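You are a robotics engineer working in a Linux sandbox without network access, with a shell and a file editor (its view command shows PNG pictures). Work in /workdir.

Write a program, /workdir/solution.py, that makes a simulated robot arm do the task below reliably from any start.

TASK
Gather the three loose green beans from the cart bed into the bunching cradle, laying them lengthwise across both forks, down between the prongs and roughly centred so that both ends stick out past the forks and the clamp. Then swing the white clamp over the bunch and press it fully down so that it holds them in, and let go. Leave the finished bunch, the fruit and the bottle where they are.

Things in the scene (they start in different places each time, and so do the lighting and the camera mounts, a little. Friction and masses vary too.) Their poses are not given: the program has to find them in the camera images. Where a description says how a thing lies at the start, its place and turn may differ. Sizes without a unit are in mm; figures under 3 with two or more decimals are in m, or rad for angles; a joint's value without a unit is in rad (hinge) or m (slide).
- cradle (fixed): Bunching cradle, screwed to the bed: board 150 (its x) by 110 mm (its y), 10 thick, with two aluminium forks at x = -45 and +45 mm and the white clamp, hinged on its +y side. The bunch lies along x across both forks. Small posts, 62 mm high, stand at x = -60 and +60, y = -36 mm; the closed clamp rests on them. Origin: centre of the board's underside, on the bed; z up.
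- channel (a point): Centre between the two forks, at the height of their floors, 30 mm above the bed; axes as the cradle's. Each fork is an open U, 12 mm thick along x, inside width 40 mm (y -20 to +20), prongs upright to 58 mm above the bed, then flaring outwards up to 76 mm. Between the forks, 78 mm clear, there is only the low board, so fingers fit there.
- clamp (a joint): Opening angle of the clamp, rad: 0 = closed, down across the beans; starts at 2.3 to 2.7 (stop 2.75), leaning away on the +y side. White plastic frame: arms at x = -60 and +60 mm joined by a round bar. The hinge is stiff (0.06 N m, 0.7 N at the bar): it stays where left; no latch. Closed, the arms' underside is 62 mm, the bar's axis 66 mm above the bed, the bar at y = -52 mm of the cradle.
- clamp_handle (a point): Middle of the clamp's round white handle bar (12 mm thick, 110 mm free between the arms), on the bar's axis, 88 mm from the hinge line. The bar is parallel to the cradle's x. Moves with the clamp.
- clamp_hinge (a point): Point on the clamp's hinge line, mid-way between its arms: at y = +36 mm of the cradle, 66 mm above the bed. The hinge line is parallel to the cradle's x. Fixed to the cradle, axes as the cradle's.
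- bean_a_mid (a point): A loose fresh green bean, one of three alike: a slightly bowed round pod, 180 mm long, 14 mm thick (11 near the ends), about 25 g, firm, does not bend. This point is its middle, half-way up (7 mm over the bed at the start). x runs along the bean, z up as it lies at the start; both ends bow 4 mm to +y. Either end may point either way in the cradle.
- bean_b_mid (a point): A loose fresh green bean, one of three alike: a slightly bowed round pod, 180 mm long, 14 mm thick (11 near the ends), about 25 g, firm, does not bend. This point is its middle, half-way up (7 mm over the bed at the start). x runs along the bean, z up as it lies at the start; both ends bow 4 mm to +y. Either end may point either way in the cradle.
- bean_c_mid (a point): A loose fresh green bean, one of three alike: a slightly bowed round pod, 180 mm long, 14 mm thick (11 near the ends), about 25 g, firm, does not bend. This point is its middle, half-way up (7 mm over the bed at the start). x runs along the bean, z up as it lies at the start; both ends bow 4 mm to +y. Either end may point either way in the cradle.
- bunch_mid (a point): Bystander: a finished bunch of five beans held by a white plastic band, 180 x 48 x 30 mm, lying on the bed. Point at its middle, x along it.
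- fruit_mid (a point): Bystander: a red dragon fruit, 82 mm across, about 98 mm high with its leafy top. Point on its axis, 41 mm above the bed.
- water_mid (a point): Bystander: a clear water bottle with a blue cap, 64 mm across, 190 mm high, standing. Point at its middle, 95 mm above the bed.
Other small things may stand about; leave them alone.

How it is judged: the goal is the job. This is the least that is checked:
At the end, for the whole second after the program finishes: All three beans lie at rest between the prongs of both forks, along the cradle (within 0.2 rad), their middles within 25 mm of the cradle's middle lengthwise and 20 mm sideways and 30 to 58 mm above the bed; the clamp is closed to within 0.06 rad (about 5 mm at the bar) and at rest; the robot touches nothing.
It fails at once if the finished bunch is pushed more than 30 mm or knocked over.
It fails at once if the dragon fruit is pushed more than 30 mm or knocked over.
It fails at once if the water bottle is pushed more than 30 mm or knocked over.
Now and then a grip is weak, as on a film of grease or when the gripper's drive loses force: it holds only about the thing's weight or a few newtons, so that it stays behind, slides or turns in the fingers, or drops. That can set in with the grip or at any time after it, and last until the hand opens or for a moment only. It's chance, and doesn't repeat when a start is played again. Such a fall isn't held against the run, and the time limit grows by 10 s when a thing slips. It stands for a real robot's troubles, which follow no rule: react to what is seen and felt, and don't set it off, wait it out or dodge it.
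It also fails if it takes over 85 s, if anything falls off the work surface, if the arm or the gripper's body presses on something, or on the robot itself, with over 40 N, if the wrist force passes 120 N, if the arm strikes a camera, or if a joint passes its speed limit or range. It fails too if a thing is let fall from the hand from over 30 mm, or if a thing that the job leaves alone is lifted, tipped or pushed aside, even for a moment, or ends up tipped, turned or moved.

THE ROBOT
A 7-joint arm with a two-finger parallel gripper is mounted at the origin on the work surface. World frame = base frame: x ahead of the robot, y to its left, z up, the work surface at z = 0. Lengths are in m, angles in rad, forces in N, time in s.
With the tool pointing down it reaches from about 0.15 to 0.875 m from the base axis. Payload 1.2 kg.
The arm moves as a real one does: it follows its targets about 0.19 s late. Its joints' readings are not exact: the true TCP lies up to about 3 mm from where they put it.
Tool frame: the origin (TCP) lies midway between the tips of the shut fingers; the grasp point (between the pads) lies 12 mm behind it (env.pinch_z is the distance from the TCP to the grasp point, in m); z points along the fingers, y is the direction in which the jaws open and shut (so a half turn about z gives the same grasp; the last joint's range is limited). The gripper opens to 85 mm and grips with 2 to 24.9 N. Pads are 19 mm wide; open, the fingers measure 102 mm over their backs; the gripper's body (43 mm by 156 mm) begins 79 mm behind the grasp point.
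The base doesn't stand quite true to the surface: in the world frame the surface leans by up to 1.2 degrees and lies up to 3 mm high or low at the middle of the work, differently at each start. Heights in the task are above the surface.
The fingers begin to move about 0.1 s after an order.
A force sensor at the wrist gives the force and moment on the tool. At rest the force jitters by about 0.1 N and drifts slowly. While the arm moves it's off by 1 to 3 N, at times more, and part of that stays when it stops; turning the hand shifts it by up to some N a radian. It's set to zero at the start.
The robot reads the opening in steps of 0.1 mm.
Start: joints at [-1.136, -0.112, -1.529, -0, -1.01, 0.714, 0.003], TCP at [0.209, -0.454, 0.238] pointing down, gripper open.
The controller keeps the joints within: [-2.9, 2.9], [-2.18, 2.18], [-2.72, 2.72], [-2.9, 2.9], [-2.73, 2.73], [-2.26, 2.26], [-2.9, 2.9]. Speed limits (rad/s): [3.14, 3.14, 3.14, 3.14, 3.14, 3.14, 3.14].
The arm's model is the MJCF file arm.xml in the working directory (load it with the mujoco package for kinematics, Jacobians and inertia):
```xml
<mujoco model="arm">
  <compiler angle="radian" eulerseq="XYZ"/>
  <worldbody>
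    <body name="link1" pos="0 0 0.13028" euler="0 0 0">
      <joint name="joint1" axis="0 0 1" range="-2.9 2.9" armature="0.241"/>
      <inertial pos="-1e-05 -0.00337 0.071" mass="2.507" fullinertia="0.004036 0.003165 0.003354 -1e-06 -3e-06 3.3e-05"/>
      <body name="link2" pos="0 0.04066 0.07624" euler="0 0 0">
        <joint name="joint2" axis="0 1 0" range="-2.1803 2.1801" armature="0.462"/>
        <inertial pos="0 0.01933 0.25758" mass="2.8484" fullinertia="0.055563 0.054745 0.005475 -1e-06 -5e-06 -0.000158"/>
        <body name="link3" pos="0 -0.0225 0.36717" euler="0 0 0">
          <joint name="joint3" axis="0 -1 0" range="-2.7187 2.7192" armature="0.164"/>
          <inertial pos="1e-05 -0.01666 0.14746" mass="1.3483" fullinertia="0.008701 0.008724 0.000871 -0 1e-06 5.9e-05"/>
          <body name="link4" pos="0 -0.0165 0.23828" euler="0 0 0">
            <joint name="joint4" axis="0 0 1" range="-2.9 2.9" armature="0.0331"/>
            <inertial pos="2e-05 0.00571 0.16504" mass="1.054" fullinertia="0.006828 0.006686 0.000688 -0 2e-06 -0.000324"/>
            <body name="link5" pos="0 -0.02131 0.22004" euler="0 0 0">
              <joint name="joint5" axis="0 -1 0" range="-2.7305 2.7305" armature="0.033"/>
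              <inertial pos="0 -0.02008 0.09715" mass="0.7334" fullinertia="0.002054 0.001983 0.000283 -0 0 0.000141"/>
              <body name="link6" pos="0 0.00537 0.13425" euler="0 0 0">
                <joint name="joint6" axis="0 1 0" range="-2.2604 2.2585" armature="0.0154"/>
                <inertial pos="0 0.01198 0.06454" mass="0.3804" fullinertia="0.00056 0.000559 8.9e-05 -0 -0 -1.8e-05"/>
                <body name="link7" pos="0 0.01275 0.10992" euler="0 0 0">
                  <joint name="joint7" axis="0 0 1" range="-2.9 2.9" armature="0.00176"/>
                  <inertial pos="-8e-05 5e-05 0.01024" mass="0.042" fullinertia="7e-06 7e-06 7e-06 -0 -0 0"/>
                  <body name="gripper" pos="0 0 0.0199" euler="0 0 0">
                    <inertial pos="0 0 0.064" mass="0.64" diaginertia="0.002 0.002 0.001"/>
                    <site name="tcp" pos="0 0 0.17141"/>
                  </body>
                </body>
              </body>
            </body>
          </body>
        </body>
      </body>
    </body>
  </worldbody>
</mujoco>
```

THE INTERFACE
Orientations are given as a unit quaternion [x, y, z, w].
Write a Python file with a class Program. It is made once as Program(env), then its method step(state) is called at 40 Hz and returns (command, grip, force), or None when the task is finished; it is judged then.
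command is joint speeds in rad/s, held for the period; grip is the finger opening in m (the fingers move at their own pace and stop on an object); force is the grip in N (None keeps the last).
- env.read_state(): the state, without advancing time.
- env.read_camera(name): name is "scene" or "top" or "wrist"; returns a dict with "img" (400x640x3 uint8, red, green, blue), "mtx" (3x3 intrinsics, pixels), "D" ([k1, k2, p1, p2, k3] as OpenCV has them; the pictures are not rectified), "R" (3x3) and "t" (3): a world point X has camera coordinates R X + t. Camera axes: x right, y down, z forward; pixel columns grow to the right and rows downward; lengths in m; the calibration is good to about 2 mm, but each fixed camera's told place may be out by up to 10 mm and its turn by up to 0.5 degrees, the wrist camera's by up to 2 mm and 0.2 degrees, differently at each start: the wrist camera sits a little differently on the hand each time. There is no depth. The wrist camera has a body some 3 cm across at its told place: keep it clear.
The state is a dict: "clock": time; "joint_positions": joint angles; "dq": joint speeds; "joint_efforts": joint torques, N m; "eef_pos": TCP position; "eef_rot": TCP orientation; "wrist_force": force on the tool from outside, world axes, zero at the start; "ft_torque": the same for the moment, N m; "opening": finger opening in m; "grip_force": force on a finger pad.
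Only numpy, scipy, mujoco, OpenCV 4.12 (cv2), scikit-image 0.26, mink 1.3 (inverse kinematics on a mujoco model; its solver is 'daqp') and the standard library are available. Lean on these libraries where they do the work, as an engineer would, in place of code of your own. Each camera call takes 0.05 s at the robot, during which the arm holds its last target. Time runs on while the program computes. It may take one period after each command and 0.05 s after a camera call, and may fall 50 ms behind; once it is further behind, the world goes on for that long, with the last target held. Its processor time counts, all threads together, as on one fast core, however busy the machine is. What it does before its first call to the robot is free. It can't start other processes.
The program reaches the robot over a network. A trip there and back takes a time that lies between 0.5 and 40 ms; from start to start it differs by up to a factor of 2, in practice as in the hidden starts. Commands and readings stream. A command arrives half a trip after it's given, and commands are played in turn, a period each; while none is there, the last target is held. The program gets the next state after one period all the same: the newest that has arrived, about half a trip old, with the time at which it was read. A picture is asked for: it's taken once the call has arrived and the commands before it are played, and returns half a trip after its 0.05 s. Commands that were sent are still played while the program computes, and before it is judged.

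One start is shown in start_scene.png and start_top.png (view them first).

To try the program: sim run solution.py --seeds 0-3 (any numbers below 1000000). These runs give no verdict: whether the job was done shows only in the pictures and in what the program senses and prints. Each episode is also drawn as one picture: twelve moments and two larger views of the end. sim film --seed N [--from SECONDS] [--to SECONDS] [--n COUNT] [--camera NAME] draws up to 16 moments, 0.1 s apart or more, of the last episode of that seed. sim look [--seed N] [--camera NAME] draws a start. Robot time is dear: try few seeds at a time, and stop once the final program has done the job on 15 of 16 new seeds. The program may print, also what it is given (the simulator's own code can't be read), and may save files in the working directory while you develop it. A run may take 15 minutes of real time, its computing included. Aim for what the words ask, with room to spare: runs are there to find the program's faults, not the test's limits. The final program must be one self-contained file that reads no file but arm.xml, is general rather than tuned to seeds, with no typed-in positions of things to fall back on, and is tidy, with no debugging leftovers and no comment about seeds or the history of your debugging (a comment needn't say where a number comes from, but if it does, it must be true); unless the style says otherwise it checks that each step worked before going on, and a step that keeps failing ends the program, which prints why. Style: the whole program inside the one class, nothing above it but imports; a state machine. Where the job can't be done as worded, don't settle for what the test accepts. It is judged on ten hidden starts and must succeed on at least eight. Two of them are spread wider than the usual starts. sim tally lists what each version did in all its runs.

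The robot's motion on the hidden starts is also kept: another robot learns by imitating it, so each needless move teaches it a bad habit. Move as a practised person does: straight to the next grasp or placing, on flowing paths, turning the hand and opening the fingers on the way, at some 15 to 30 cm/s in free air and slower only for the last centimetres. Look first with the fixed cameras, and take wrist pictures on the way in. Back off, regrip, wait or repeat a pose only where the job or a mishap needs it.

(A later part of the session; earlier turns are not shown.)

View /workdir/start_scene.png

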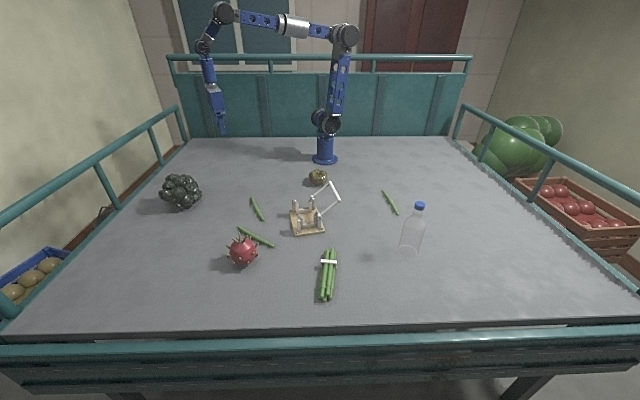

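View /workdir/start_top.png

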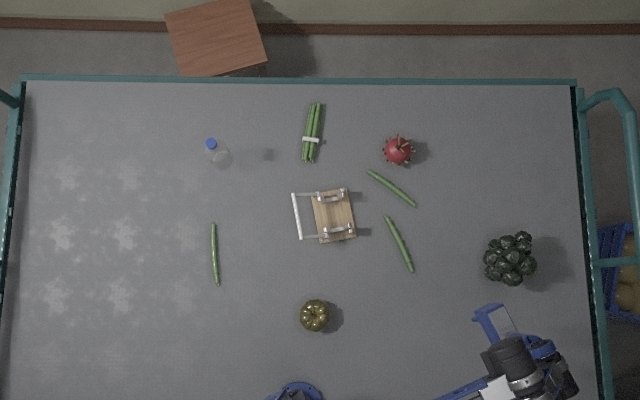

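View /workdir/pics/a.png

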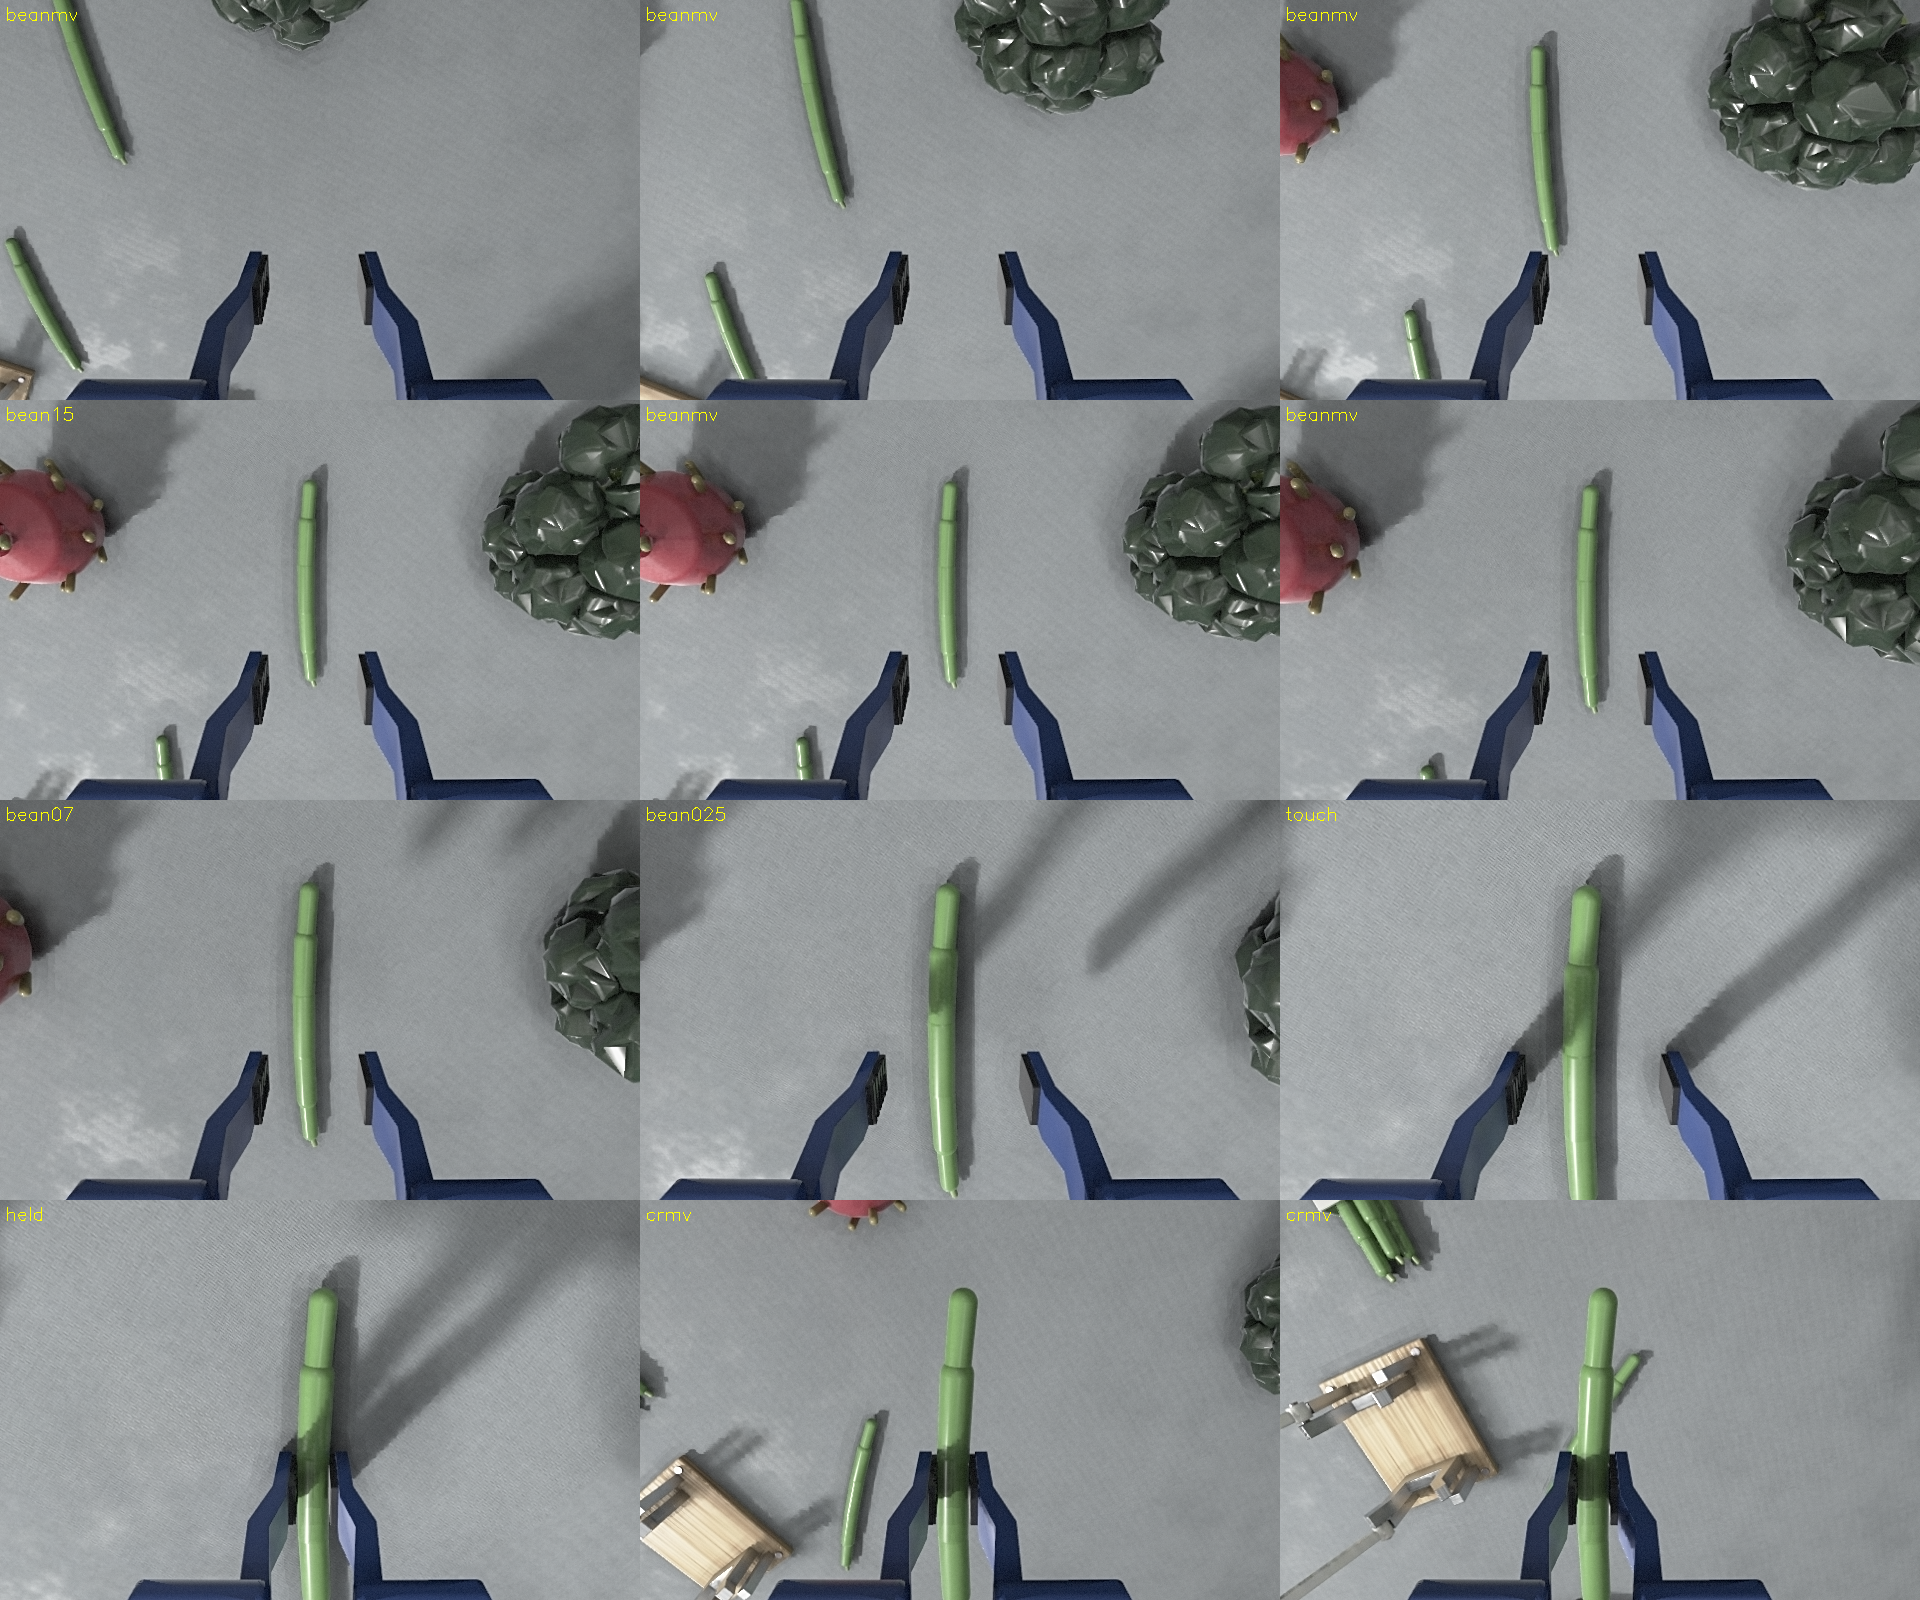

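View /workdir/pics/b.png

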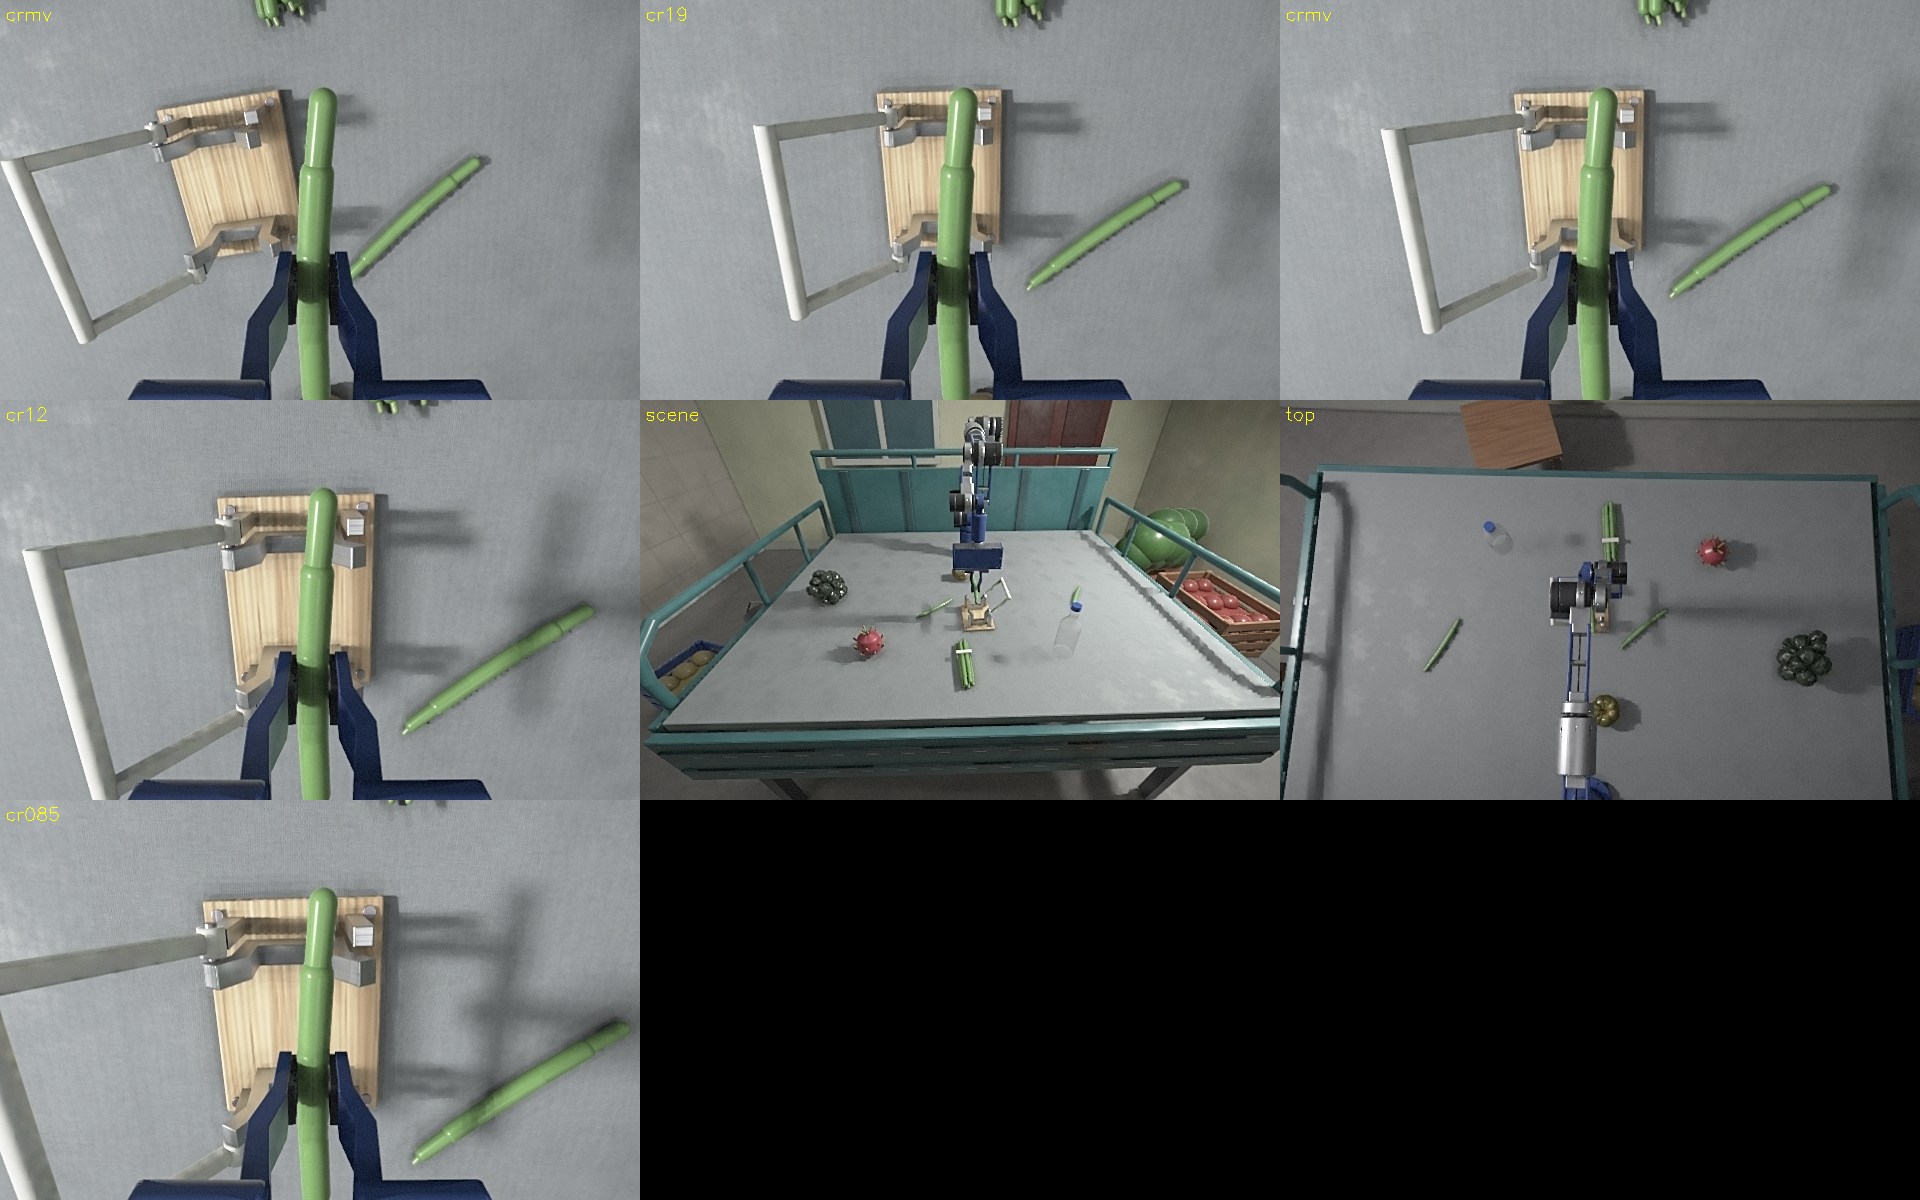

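```bash
cd /workdir; cat > dev/dyn.py <<'E'
import pickle,sys,glob,numpy as np,cv2
from scipy.spatial.transform import Rotation as Ro
from scipy.optimize import least_squares
np.set_printoptions(precision=2,suppress=True,linewidth=200)
log,pics=pickle.load(open(sorted(glob.glob('data/probe_*'))[-1],'rb'))
t=np.array([l['clock'] for l in log]); q=np.array([l['joint_positions'] for l in log]); qc=np.array([l['qc'] for l in log])
for tt in (2.4,3.85,5.05,8,14.15,15.5,16.85):
    k=np.searchsorted(t,tt); print(tt,(q[k]-qc[k])*1000, qc[k])
print(np.unique(np.diff(t).round(3),return_counts=True))
T=np.arange(0,t[-1],.005)
def sim(p):
    d,a,b=p; u=np.stack([np.interp(T-d,np.ravel(np.c_[t,t+.0249]),np.ravel(np.c_[np.r_[qc[0,j],qc[:-1,j]],qc[:,j]])) for j in range(7)],1)
    from scipy.signal import lfilter
    x=u-u[0]
    for tau in (a,b):
        k=1-np.exp(-.005/tau); x=lfilter([k],[1,k-1],x,axis=0)
    x+=u[0]
    return np.stack([np.interp(t,T,x[:,j]) for j in range(7)],1)
m=(t>1)&((t<8)|(t>11.5))
def res(p):
    e=(q-sim(p))[m]; return (e-e.mean(0)).ravel()
r=least_squares(res,[.08,.05,.06]); print(r.x*1000, res(r.x).reshape(-1,7).std(0)*1000)
e=(q-sim(r.x))*1000
for k in list(range(0,150,5))+list(range(430,560,5)): print('%.2f'%t[k],e[k])
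for c in pics[2:]:
    if c['tag'] in('top','scene'): continue
    o=-c['R'].T@c['t']; out=[]
    for s in (c['st'],c['st2']):
        Rt=Ro.from_quat(s['eef_rot']).as_matrix(); out+=[s['clock'],Rt.T@(o-s['eef_pos'])*1000]
    print(c['tag'],*out)
E
python dev/dyn.py
```

View /workdir/pics/film_14_3.png

```text
2.4 [-3.8  -4.17  4.27 -0.14  5.41  2.38  0.35] [-0.68  0.36 -1.21  0.   -0.81  0.76  0.2 ]
3.85 [-3.12 -4.04  4.91 -0.26  5.75  2.42  0.71] [-0.68  0.41 -1.31  0.   -0.76  0.66  0.2 ]
5.05 [-3.12 -3.98  4.8  -0.26  5.73  2.6   0.71] [-0.68  0.44 -1.35  0.   -0.73  0.61  0.2 ]
8 [-3.12 -6.41  6.36 -0.14  3.76  5.27  0.71] [-0.68  0.48 -1.38  0.   -0.71  0.58  0.2 ]
14.15 [-4.15 -5.51  4.6  -0.19  5.58  2.5  -0.31] [ 0.    0.02 -1.5   0.   -0.94  0.68 -0.03]
15.5 [-3.12 -3.92  4.85 -0.2   5.73  2.58  0.69] [ 0.    0.05 -1.61  0.   -0.9   0.58 -0.03]
16.85 [-3.13 -3.85  4.74 -0.2   5.71  2.62  0.69] [ 0.    0.07 -1.65  0.   -0.87  0.54 -0.03]
(array([0.03, 0.1 , 0.11, 0.25, 0.27]), array([594,  10,   5,   1,   1]))
[ 90.94  20.11 105.14] [1.26 1.01 1.55 1.18 0.64 1.21 1.45]
0.00 [-0.03 -0.01 -0.   -0.   -0.01  0.   -0.02]
0.37 [-0.08 -0.01 -0.02 -0.08 -0.09  0.01 -0.02]
0.49 [-0.76 -0.66 -0.21 -0.2   0.31  0.43  0.13]
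0.62 [-3.83 -2.57 -0.03 -0.3   2.87  1.96  1.12]
0.74 [-6.45 -2.74  2.29 -6.02  4.36  6.74  5.  ]
0.87 [-3.64 -2.06  3.8   0.27  5.54  4.83  5.96]
0.99 [-3.41 -1.25  4.44  0.08  5.78  6.23  6.14]
1.19 [-1.81 -7.3  -0.72  2.07  2.65  3.05 -1.7 ]
1.32 [-5.04 -2.36  3.87 -4.54  5.02  3.49  0.41]
1.52 [-0.98 -7.17 -1.78  2.19  2.45  2.   -3.67]
1.65 [-3.88 -2.98  2.71  1.44  4.5   0.74 -2.51]
1.85 [ 1.79 -4.38  0.65  2.23  3.69  0.48 -2.57]
1.98 [-0.19 -3.52  3.26  0.62  5.28  1.19 -1.1 ]
2.10 [-1.75 -3.6   3.98  0.27  5.3   1.89 -0.37]
2.23 [-3.01 -3.75  4.44 -0.06  5.4   2.29  0.07]
2.35 [-3.55 -3.88  4.53 -0.13  5.49  2.43  0.32]
2.48 [-3.72 -3.86  4.5  -0.13  5.56  2.48  0.46]
2.67 [-3.62 -3.74  4.47 -0.13  5.64  2.53  0.58]
2.80 [-3.39 -3.62  6.63 -0.14  5.87  3.96  0.61]
3.01 [-3.18 -4.31 10.25 -0.27  4.93  8.18  0.63]
3.13 [-3.12 -3.67  6.54 -0.27  6.48 -0.44  0.63]
3.33 [-3.13 -2.98  4.43 -0.25  4.74  4.31  0.64]
3.46 [-3.12 -3.07  4.19 -0.25  5.92  1.34  0.63]
3.58 [-3.12 -3.29  4.17 -0.25  5.71  2.07  0.63]
3.71 [-3.12 -3.74  4.62 -0.26  5.94  1.99  0.71]
3.83 [-3.12 -3.93  4.74 -0.26  5.87  2.19  0.71]
4.04 [-3.12 -3.83  4.59 -0.26  5.78  2.37  0.71]
4.17 [-3.12 -3.75  4.49 -0.26  5.81  2.36  0.71]
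4.29 [-3.12 -3.73  4.45 -0.28  6.47  1.66  0.71]
4.42 [-3.12 -3.39  4.07 -0.27  6.47  1.43  0.71]
11.78 [-4.53 -6.62  6.19 -1.35  4.74  2.86  2.27]
11.90 [-4.38 -6.94  6.16 -1.26  5.24  2.28  1.85]
12.03 [-3.95 -5.78  5.24 -0.73  5.23  2.21  1.37]
12.15 [-3.53 -4.25  3.62 -0.61  5.01  2.1   0.81]
12.28 [-5.27 -4.06  7.04 -0.47  5.81  2.23 -0.07]
12.40 [-8.64 -5.28  5.67 -4.75  4.84  1.71 -1.46]
12.53 [-5.22 -6.03  4.04  0.55  4.52  1.55 -1.54]
12.65 [-3.49 -6.65  4.09  0.66  4.46  1.79 -1.21]
12.85 [-3.37 -2.06 10.41  5.34  5.69  9.91 -4.65]
12.97 [-5.95 -4.94  7.15 -5.06  5.35  3.2  -0.18]
13.18 [-3.3  -4.56  7.98  4.31  5.73  4.73 -5.  ]
13.30 [-4.74 -5.21  7.17 -3.45  5.32  3.77 -3.68]
13.51 [-0.37 -5.54  6.87  2.62  5.35  2.48 -5.05]
13.63 [ 0.25 -5.17  6.05  1.53  5.49  2.07 -2.97]
13.76 [-1.27 -5.37  5.2   0.76  5.54  2.27 -1.52]
13.88 [-2.69 -5.46  4.87  0.05  5.56  2.38 -0.71]
14.01 [-3.65 -5.49  4.76 -0.17  5.57  2.45 -0.43]
14.13 [-3.97 -5.51  4.66 -0.2   5.64  2.46 -0.35]
14.33 [-3.73 -4.88  4.32 -0.2   5.57  2.49  0.17]
14.46 [-3.47 -4.37  4.11 -0.21  5.32  3.01  0.37]
14.58 [-3.28 -4.08  3.65 -0.21  5.88  1.71  0.49]
14.78 [-3.15 -3.7   5.28 -0.18  3.88  5.55  0.59]
14.91 [-3.12 -3.35  4.09 -0.2   6.38  1.65  0.61]
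15.03 [-3.13 -2.96  3.37 -0.17  5.44  2.23  0.62]
15.16 [-3.13 -3.04  3.57 -0.18  5.67  2.36  0.62]
15.28 [-3.13 -3.52  4.31 -0.19  5.94  2.29  0.62]
beanmv 0.9917 [ -86.4     6.96 -149.79] 1.0667 [ -74.78  -18.07 -156.4 ]
beanmv 1.3167 [ -86.98    6.3  -149.94] 1.4 [ -72.66  -21.07 -157.09]
beanmv 1.65 [ -86.12    3.37 -150.65] 1.725 [ -77.16  -10.43 -154.8 ]
bean15 2.475 [ -82.75   -1.2  -151.89] 2.55 [ -82.72   -1.2  -151.95]
beanmv 2.8 [ -82.99   -1.11 -151.67] 2.8833 [ -81.99   -1.37 -154.35]
beanmv 3.1333 [ -82.78   -1.18 -147.43] 3.2083 [ -83.42   -1.06 -161.72]
bean07 3.9083 [ -82.72   -1.19 -151.86] 3.9917 [ -82.76   -1.18 -152.02]
bean025 5.0917 [ -82.72   -1.19 -151.88] 5.1667 [ -82.76   -1.19 -151.98]
touch 8.8667 [ -82.73   -1.19 -151.91] 8.9417 [ -82.73   -1.19 -151.91]
held 10.8417 [ -82.71   -1.35 -151.9 ] 10.925 [ -82.77   -0.84 -151.93]
crmv 12.675 [ -76.45   10.6  -152.55] 12.75 [ -94.19  -26.77 -150.61]
crmv 13.0 [ -79.43   12.58 -152.5 ] 13.075 [ -87.65  -29.21 -150.84]
crmv 13.325 [ -82.35    8.33 -152.35] 13.4083 [ -82.83  -23.17 -151.31]
cr19 14.1583 [ -82.69   -1.16 -151.83] 14.2333 [ -82.72   -1.24 -152.01]
crmv 14.6083 [ -82.76   -1.18 -149.01] 14.6833 [ -82.71   -1.22 -158.79]
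cr12 15.5083 [ -82.72   -1.19 -151.87] 15.5917 [ -82.75   -1.19 -151.99]
cr085 16.9333 [ -82.73   -1.19 -151.89] 17.0167 [ -82.75   -1.19 -151.96]
```

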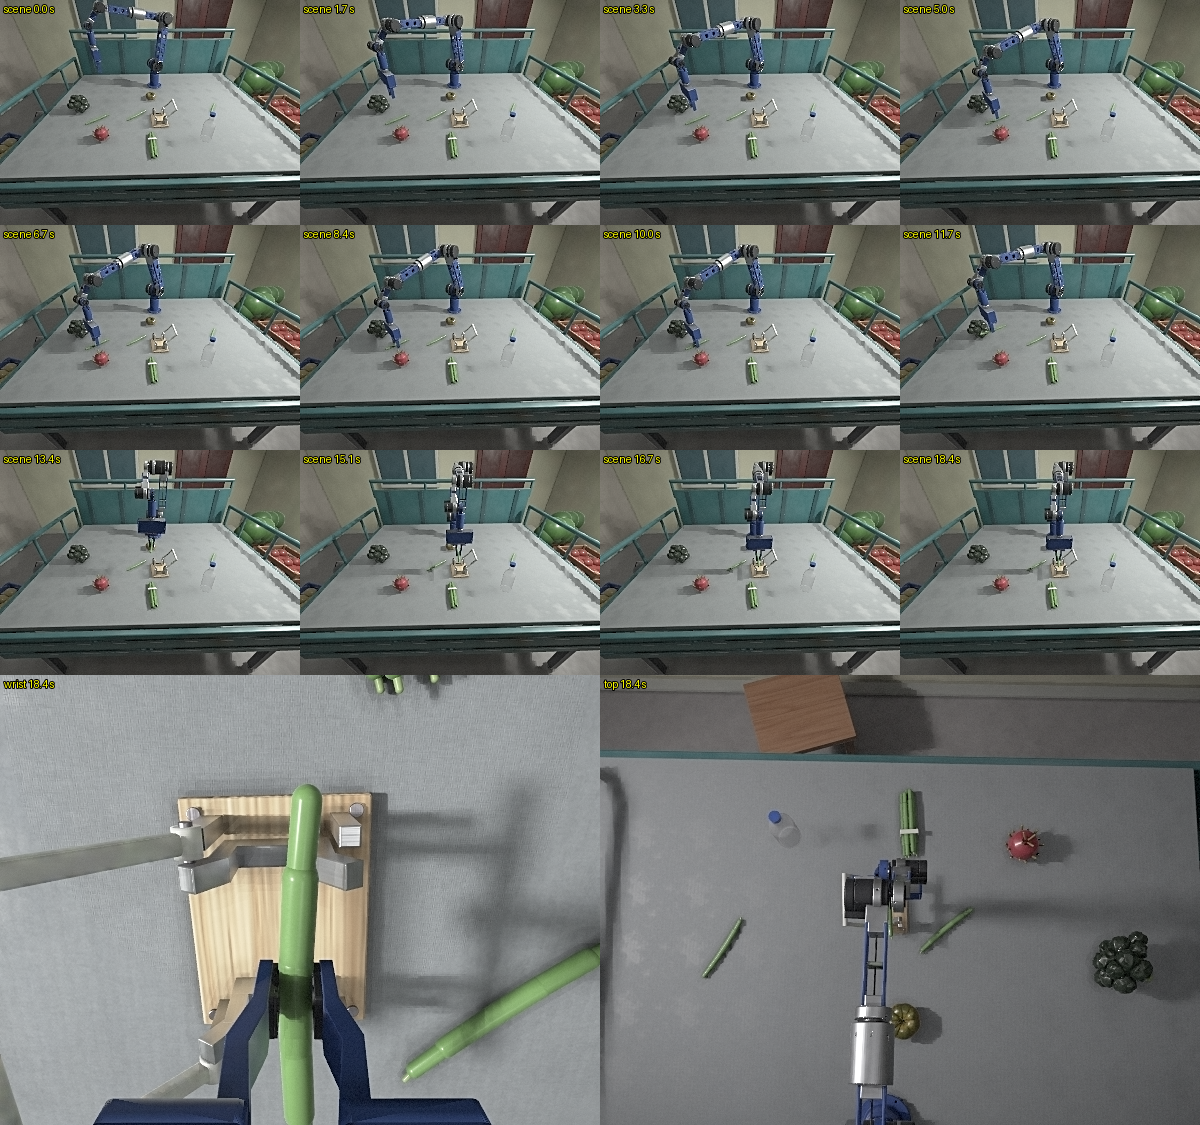

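```bash
cd /workdir; cat > dev/geo.py <<'E'
import pickle,sys,glob,numpy as np,cv2
np.set_printoptions(precision=1,suppress=True,linewidth=200)
log,pics=pickle.load(open(sorted(glob.glob('data/probe_*'))[-1],'rb'))
P={c['tag']:c for c in pics}
def ortho(c,cx,cy,yaw,z,L,W,r=.0002):
    u,v=np.meshgrid(np.arange(-L,L,r),np.arange(W,-W,-r))
    X=np.stack([cx+u*np.cos(yaw)-v*np.sin(yaw),cy+u*np.sin(yaw)+v*np.cos(yaw),z+0*u],-1)
    Y=X@c['R'].T+c['t']; n=Y[...,:2]/Y[...,2:]; n*=1+c['D'][0]*(n*n).sum(-1,keepdims=True)
    uv=(n*c['mtx'][0,0]+c['mtx'][:2,2]).astype('f4')
    return cv2.remap(c['img'],uv[...,0],uv[...,1],cv2.INTER_CUBIC)
ims=[]
for t in ('bean15','bean07','bean025','touch'):
    im=ortho(P[t],.527,-.4323,-.8869,.003,.12,.025); 
    for k in range(0,1200,50): im[:10 if k%250 else 25,k]=255
    ims.append(im)
D=[pickle.load(open(f'data/s{i}.pkl','rb')) for i in range(12)]
ims.append(np.hstack([cv2.resize(D[i]['wrist']['img'][240:290,180:230],None,fx=4,fy=4,interpolation=cv2.INTER_NEAREST) for i in range(6)]))
ims.append(np.hstack([cv2.resize(D[i]['wrist']['img'][240:290,395:445],None,fx=4,fy=4,interpolation=cv2.INTER_NEAREST) for i in range(6)]))
cv2.imwrite('pics/a.png',np.vstack(ims)[...,::-1])
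lab=cv2.cvtColor(P['bean07']['img'],cv2.COLOR_RGB2LAB).astype(int)
print(lab[200,285:325].T-[[0],[128],[128]])
lab=cv2.cvtColor(P['cr12']['img'],cv2.COLOR_RGB2LAB).astype(int)
print(lab[200,215:240].T-[[0],[128],[128]]);print(lab[200,362:387].T-[[0],[128],[128]])
E
python dev/geo.py; for i in $(seq 100 123); do sim look --seed $i --camera top; done > /tmp/l.txt; python - <<'E'
import cv2,numpy as np
f=[l.split()[-1] for l in open('/tmp/l.txt')]
I=[cv2.imread(x)[70:370,90:570] for x in f]
cv2.imwrite('/workdir/pics/b.png',np.vstack([np.hstack(I[r*4:r*4+4]) for r in range(6)]))
E
```

View /workdir/pics/a.png

View /workdir/pics/b.png

```text
[[142 139 138 131 137 135 136 150 163 171 173 168 170 177 184 183 176 166 161 165 162 150 138 132 120 106  96  91  83  87  72  69  73  66  73  71  72  82  82  88]
 [ -1  -2  -2  -1  -2  -4  -7 -11 -16 -19 -22 -24 -24 -23 -22 -21 -21 -21 -21 -20 -20 -19 -19 -18 -18 -17 -16 -14 -11  -9  -5  -4  -3  -1  -1  -1  -1  -1   0  -1]
 [ -1   0   0  -1   0   2   6  11  16  21  25  27  27  26  25  24  24  23  23  23  22  22  22  21  21  20  17  14  12   8   5   3   1   0   0   0   0   0  -1  -1]]
[[167 165 162 163 165 165 159 159 156 143 143 138 134 245 237 213 204 217 224 215 193 183 209 219 221]
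 [ -1  -1  -1  -1  -1  -1  -1  -1  -1  -1  -1  -1   0  -1   0   0   1   1   1   1   2   2   2   1   0]
 [  0  -1  -1   0  -1  -1  -1   0   0   0   1   4   8  11  14  17  19  20  21  21  21  22  22  21  21]]
[[159 161 164 165 169 155 141 139 151 128  94  81  79  80  85  88  95  93 101  93  96 110 111 108 118]
 [  5   4   4   4   3   4   3   3   3   2   1   0  -1   0  -1   0  -1  -1  -1  -1   0  -1  -1  -1  -1]
 [ 19  19  19  18  18  17  17  16  14  11   8   4   3   1   1   0   0   0   0   0  -1  -1  -1   0  -1]]
```

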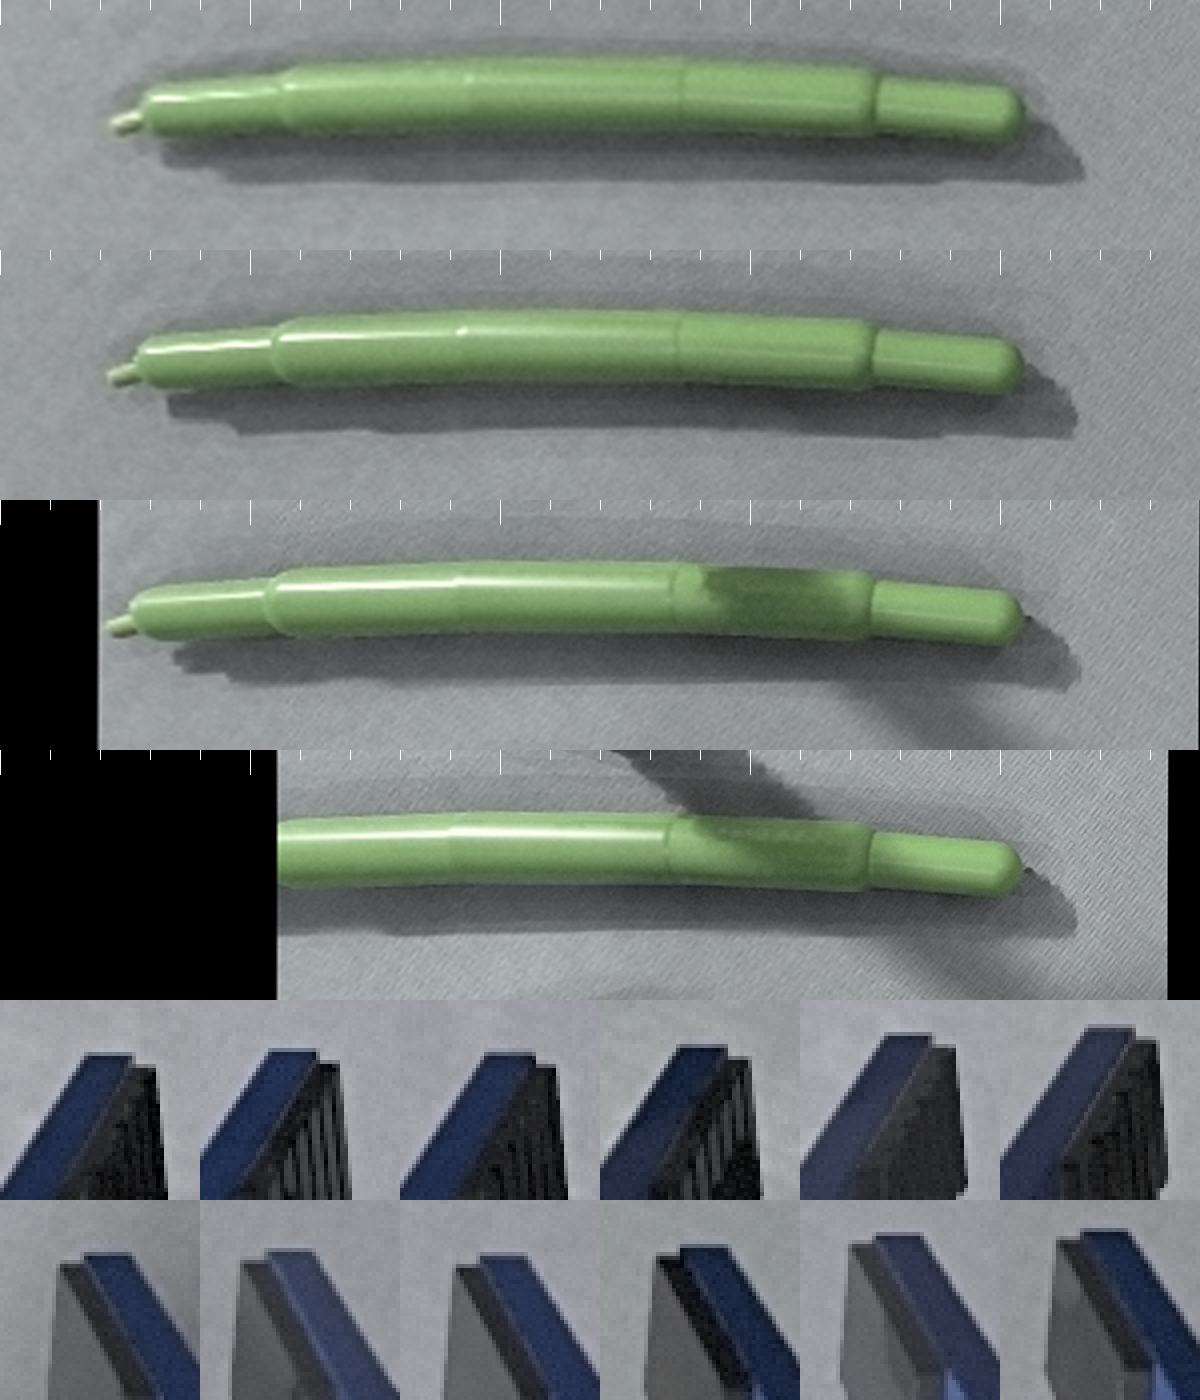

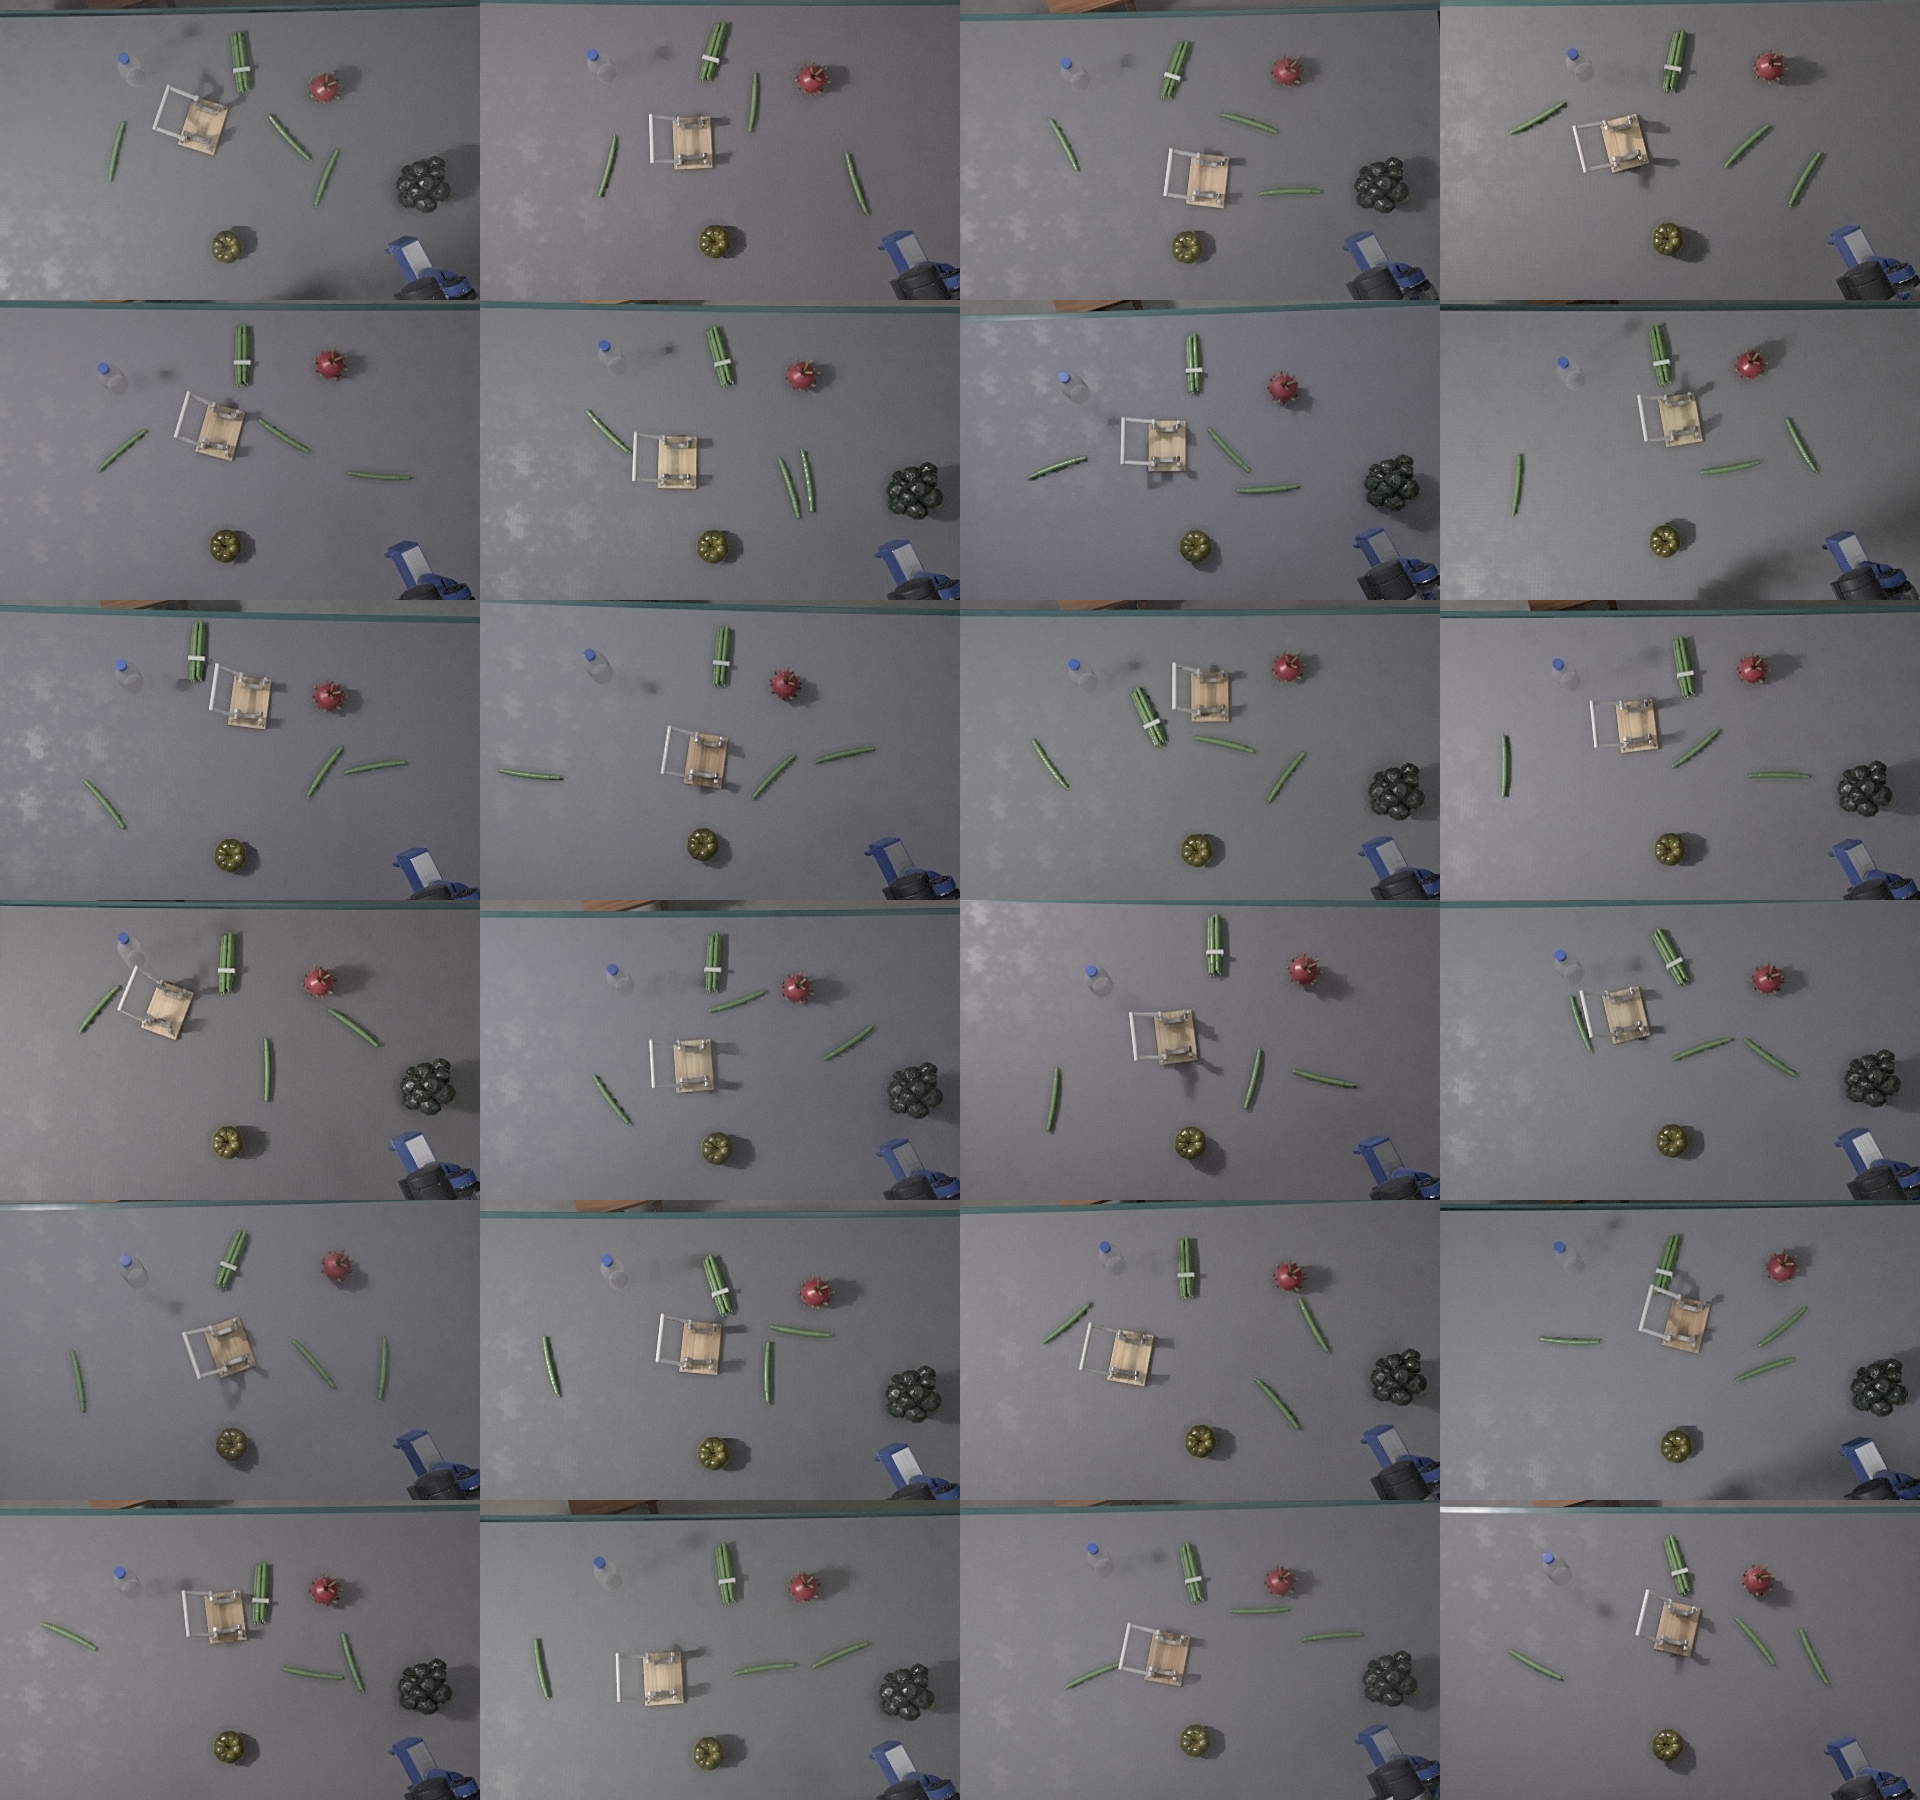

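```bash
cd /workdir; cat > dev/geo2.py <<'E'
import pickle,sys,glob,numpy as np,cv2
from scipy.spatial.transform import Rotation as Ro
from scipy.optimize import least_squares
np.set_printoptions(precision=2,suppress=True,linewidth=200)
D=[pickle.load(open(f'data/s{i}.pkl','rb')) for i in range(12)]
# fingertip features
T=[]
for d in D:
    c=d['wrist']; st=d['st']
    lab=cv2.cvtColor(cv2.GaussianBlur(c['img'],(3,3),0),cv2.COLOR_RGB2LAB).astype('f4'); lab-=np.median(lab[::8,::8],axis=(0,1))
    tips=[]
    for u0 in (200,421):
        w=-lab[235:275,u0-25:u0+25,2]; w=cv2.resize(w,None,fx=4,fy=4)
        m=np.argwhere(w>0.45*np.percentile(w,97)); top=m[:,0].min(); s=m[m[:,0]<top+32]
        tips.append([(s[:,1].mean()+.5)/4-.5+u0-25,(s[:,0].mean()+.5)/4-.5+235])
    tips=np.array(tips); n=cv2.undistortPoints(tips[:,None],c['mtx'],np.array(c['D']))[:,0]
    T.append(np.r_[tips.ravel(),tips[1,0]-tips[0,0],st['opening']*1e3]); print(T[-1])
    Rt=Ro.from_quat(st['eef_rot']).as_matrix()@np.diag([-1,1,-1]); o=-c['R'].T@c['t']
    rays=np.c_[n,[1,1]]@c['R']@Rt; oh=Rt.T@(o-st['eef_pos'])
    k=(0.096)/abs(rays[0,1]-rays[1,1]); print('   ',(oh+k*rays.mean(0))*1000); T[-1]=np.r_[T[-1],(oh+k*rays.mean(0))*1000]
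print(np.mean(T,0),np.std(T,0))
E
python dev/geo2.py
```

```text
[204.46 257.5  423.38 257.29 218.93  84.63]
    [ 6.57 -0.11  4.45]
[200.4  256.25 418.31 256.31 217.91  84.63]
    [6.5  1.99 3.55]
[204.52 257.29 422.21 257.61 217.69  84.63]
    [6.27 0.15 3.61]
[203.01 255.28 422.2  255.35 219.19  84.63]
    [7.51 0.37 4.32]
[204.1  252.33 420.95 252.49 216.85  84.63]
    [7.76 0.57 2.28]
[204.42 250.94 423.02 251.54 218.61  84.63]
    [9.06 0.01 3.38]
[204.1  256.03 424.58 256.46 220.48  84.63]
    [ 7.57 -0.31  5.33]
[202.01 255.26 420.74 255.03 218.72  84.63]
    [7.54 1.12 4.  ]
[201.7  255.82 420.6  256.26 218.9   84.63]
    [7.16 1.11 4.24]
[205.26 254.65 424.27 255.26 219.01  84.63]
    [ 7.59 -0.41  4.16]
[201.21 256.25 418.09 256.25 216.88  84.63]
    [6.3  1.79 2.88]
[205.41 257.1  422.41 257.56 217.    84.63]
    [ 5.97 -0.11  3.12]
[203.38 255.39 421.73 255.62 218.35  84.63   7.15   0.51   3.78] [1.6  1.89 1.99 1.81 1.06 0.   0.83 0.78 0.78]
```

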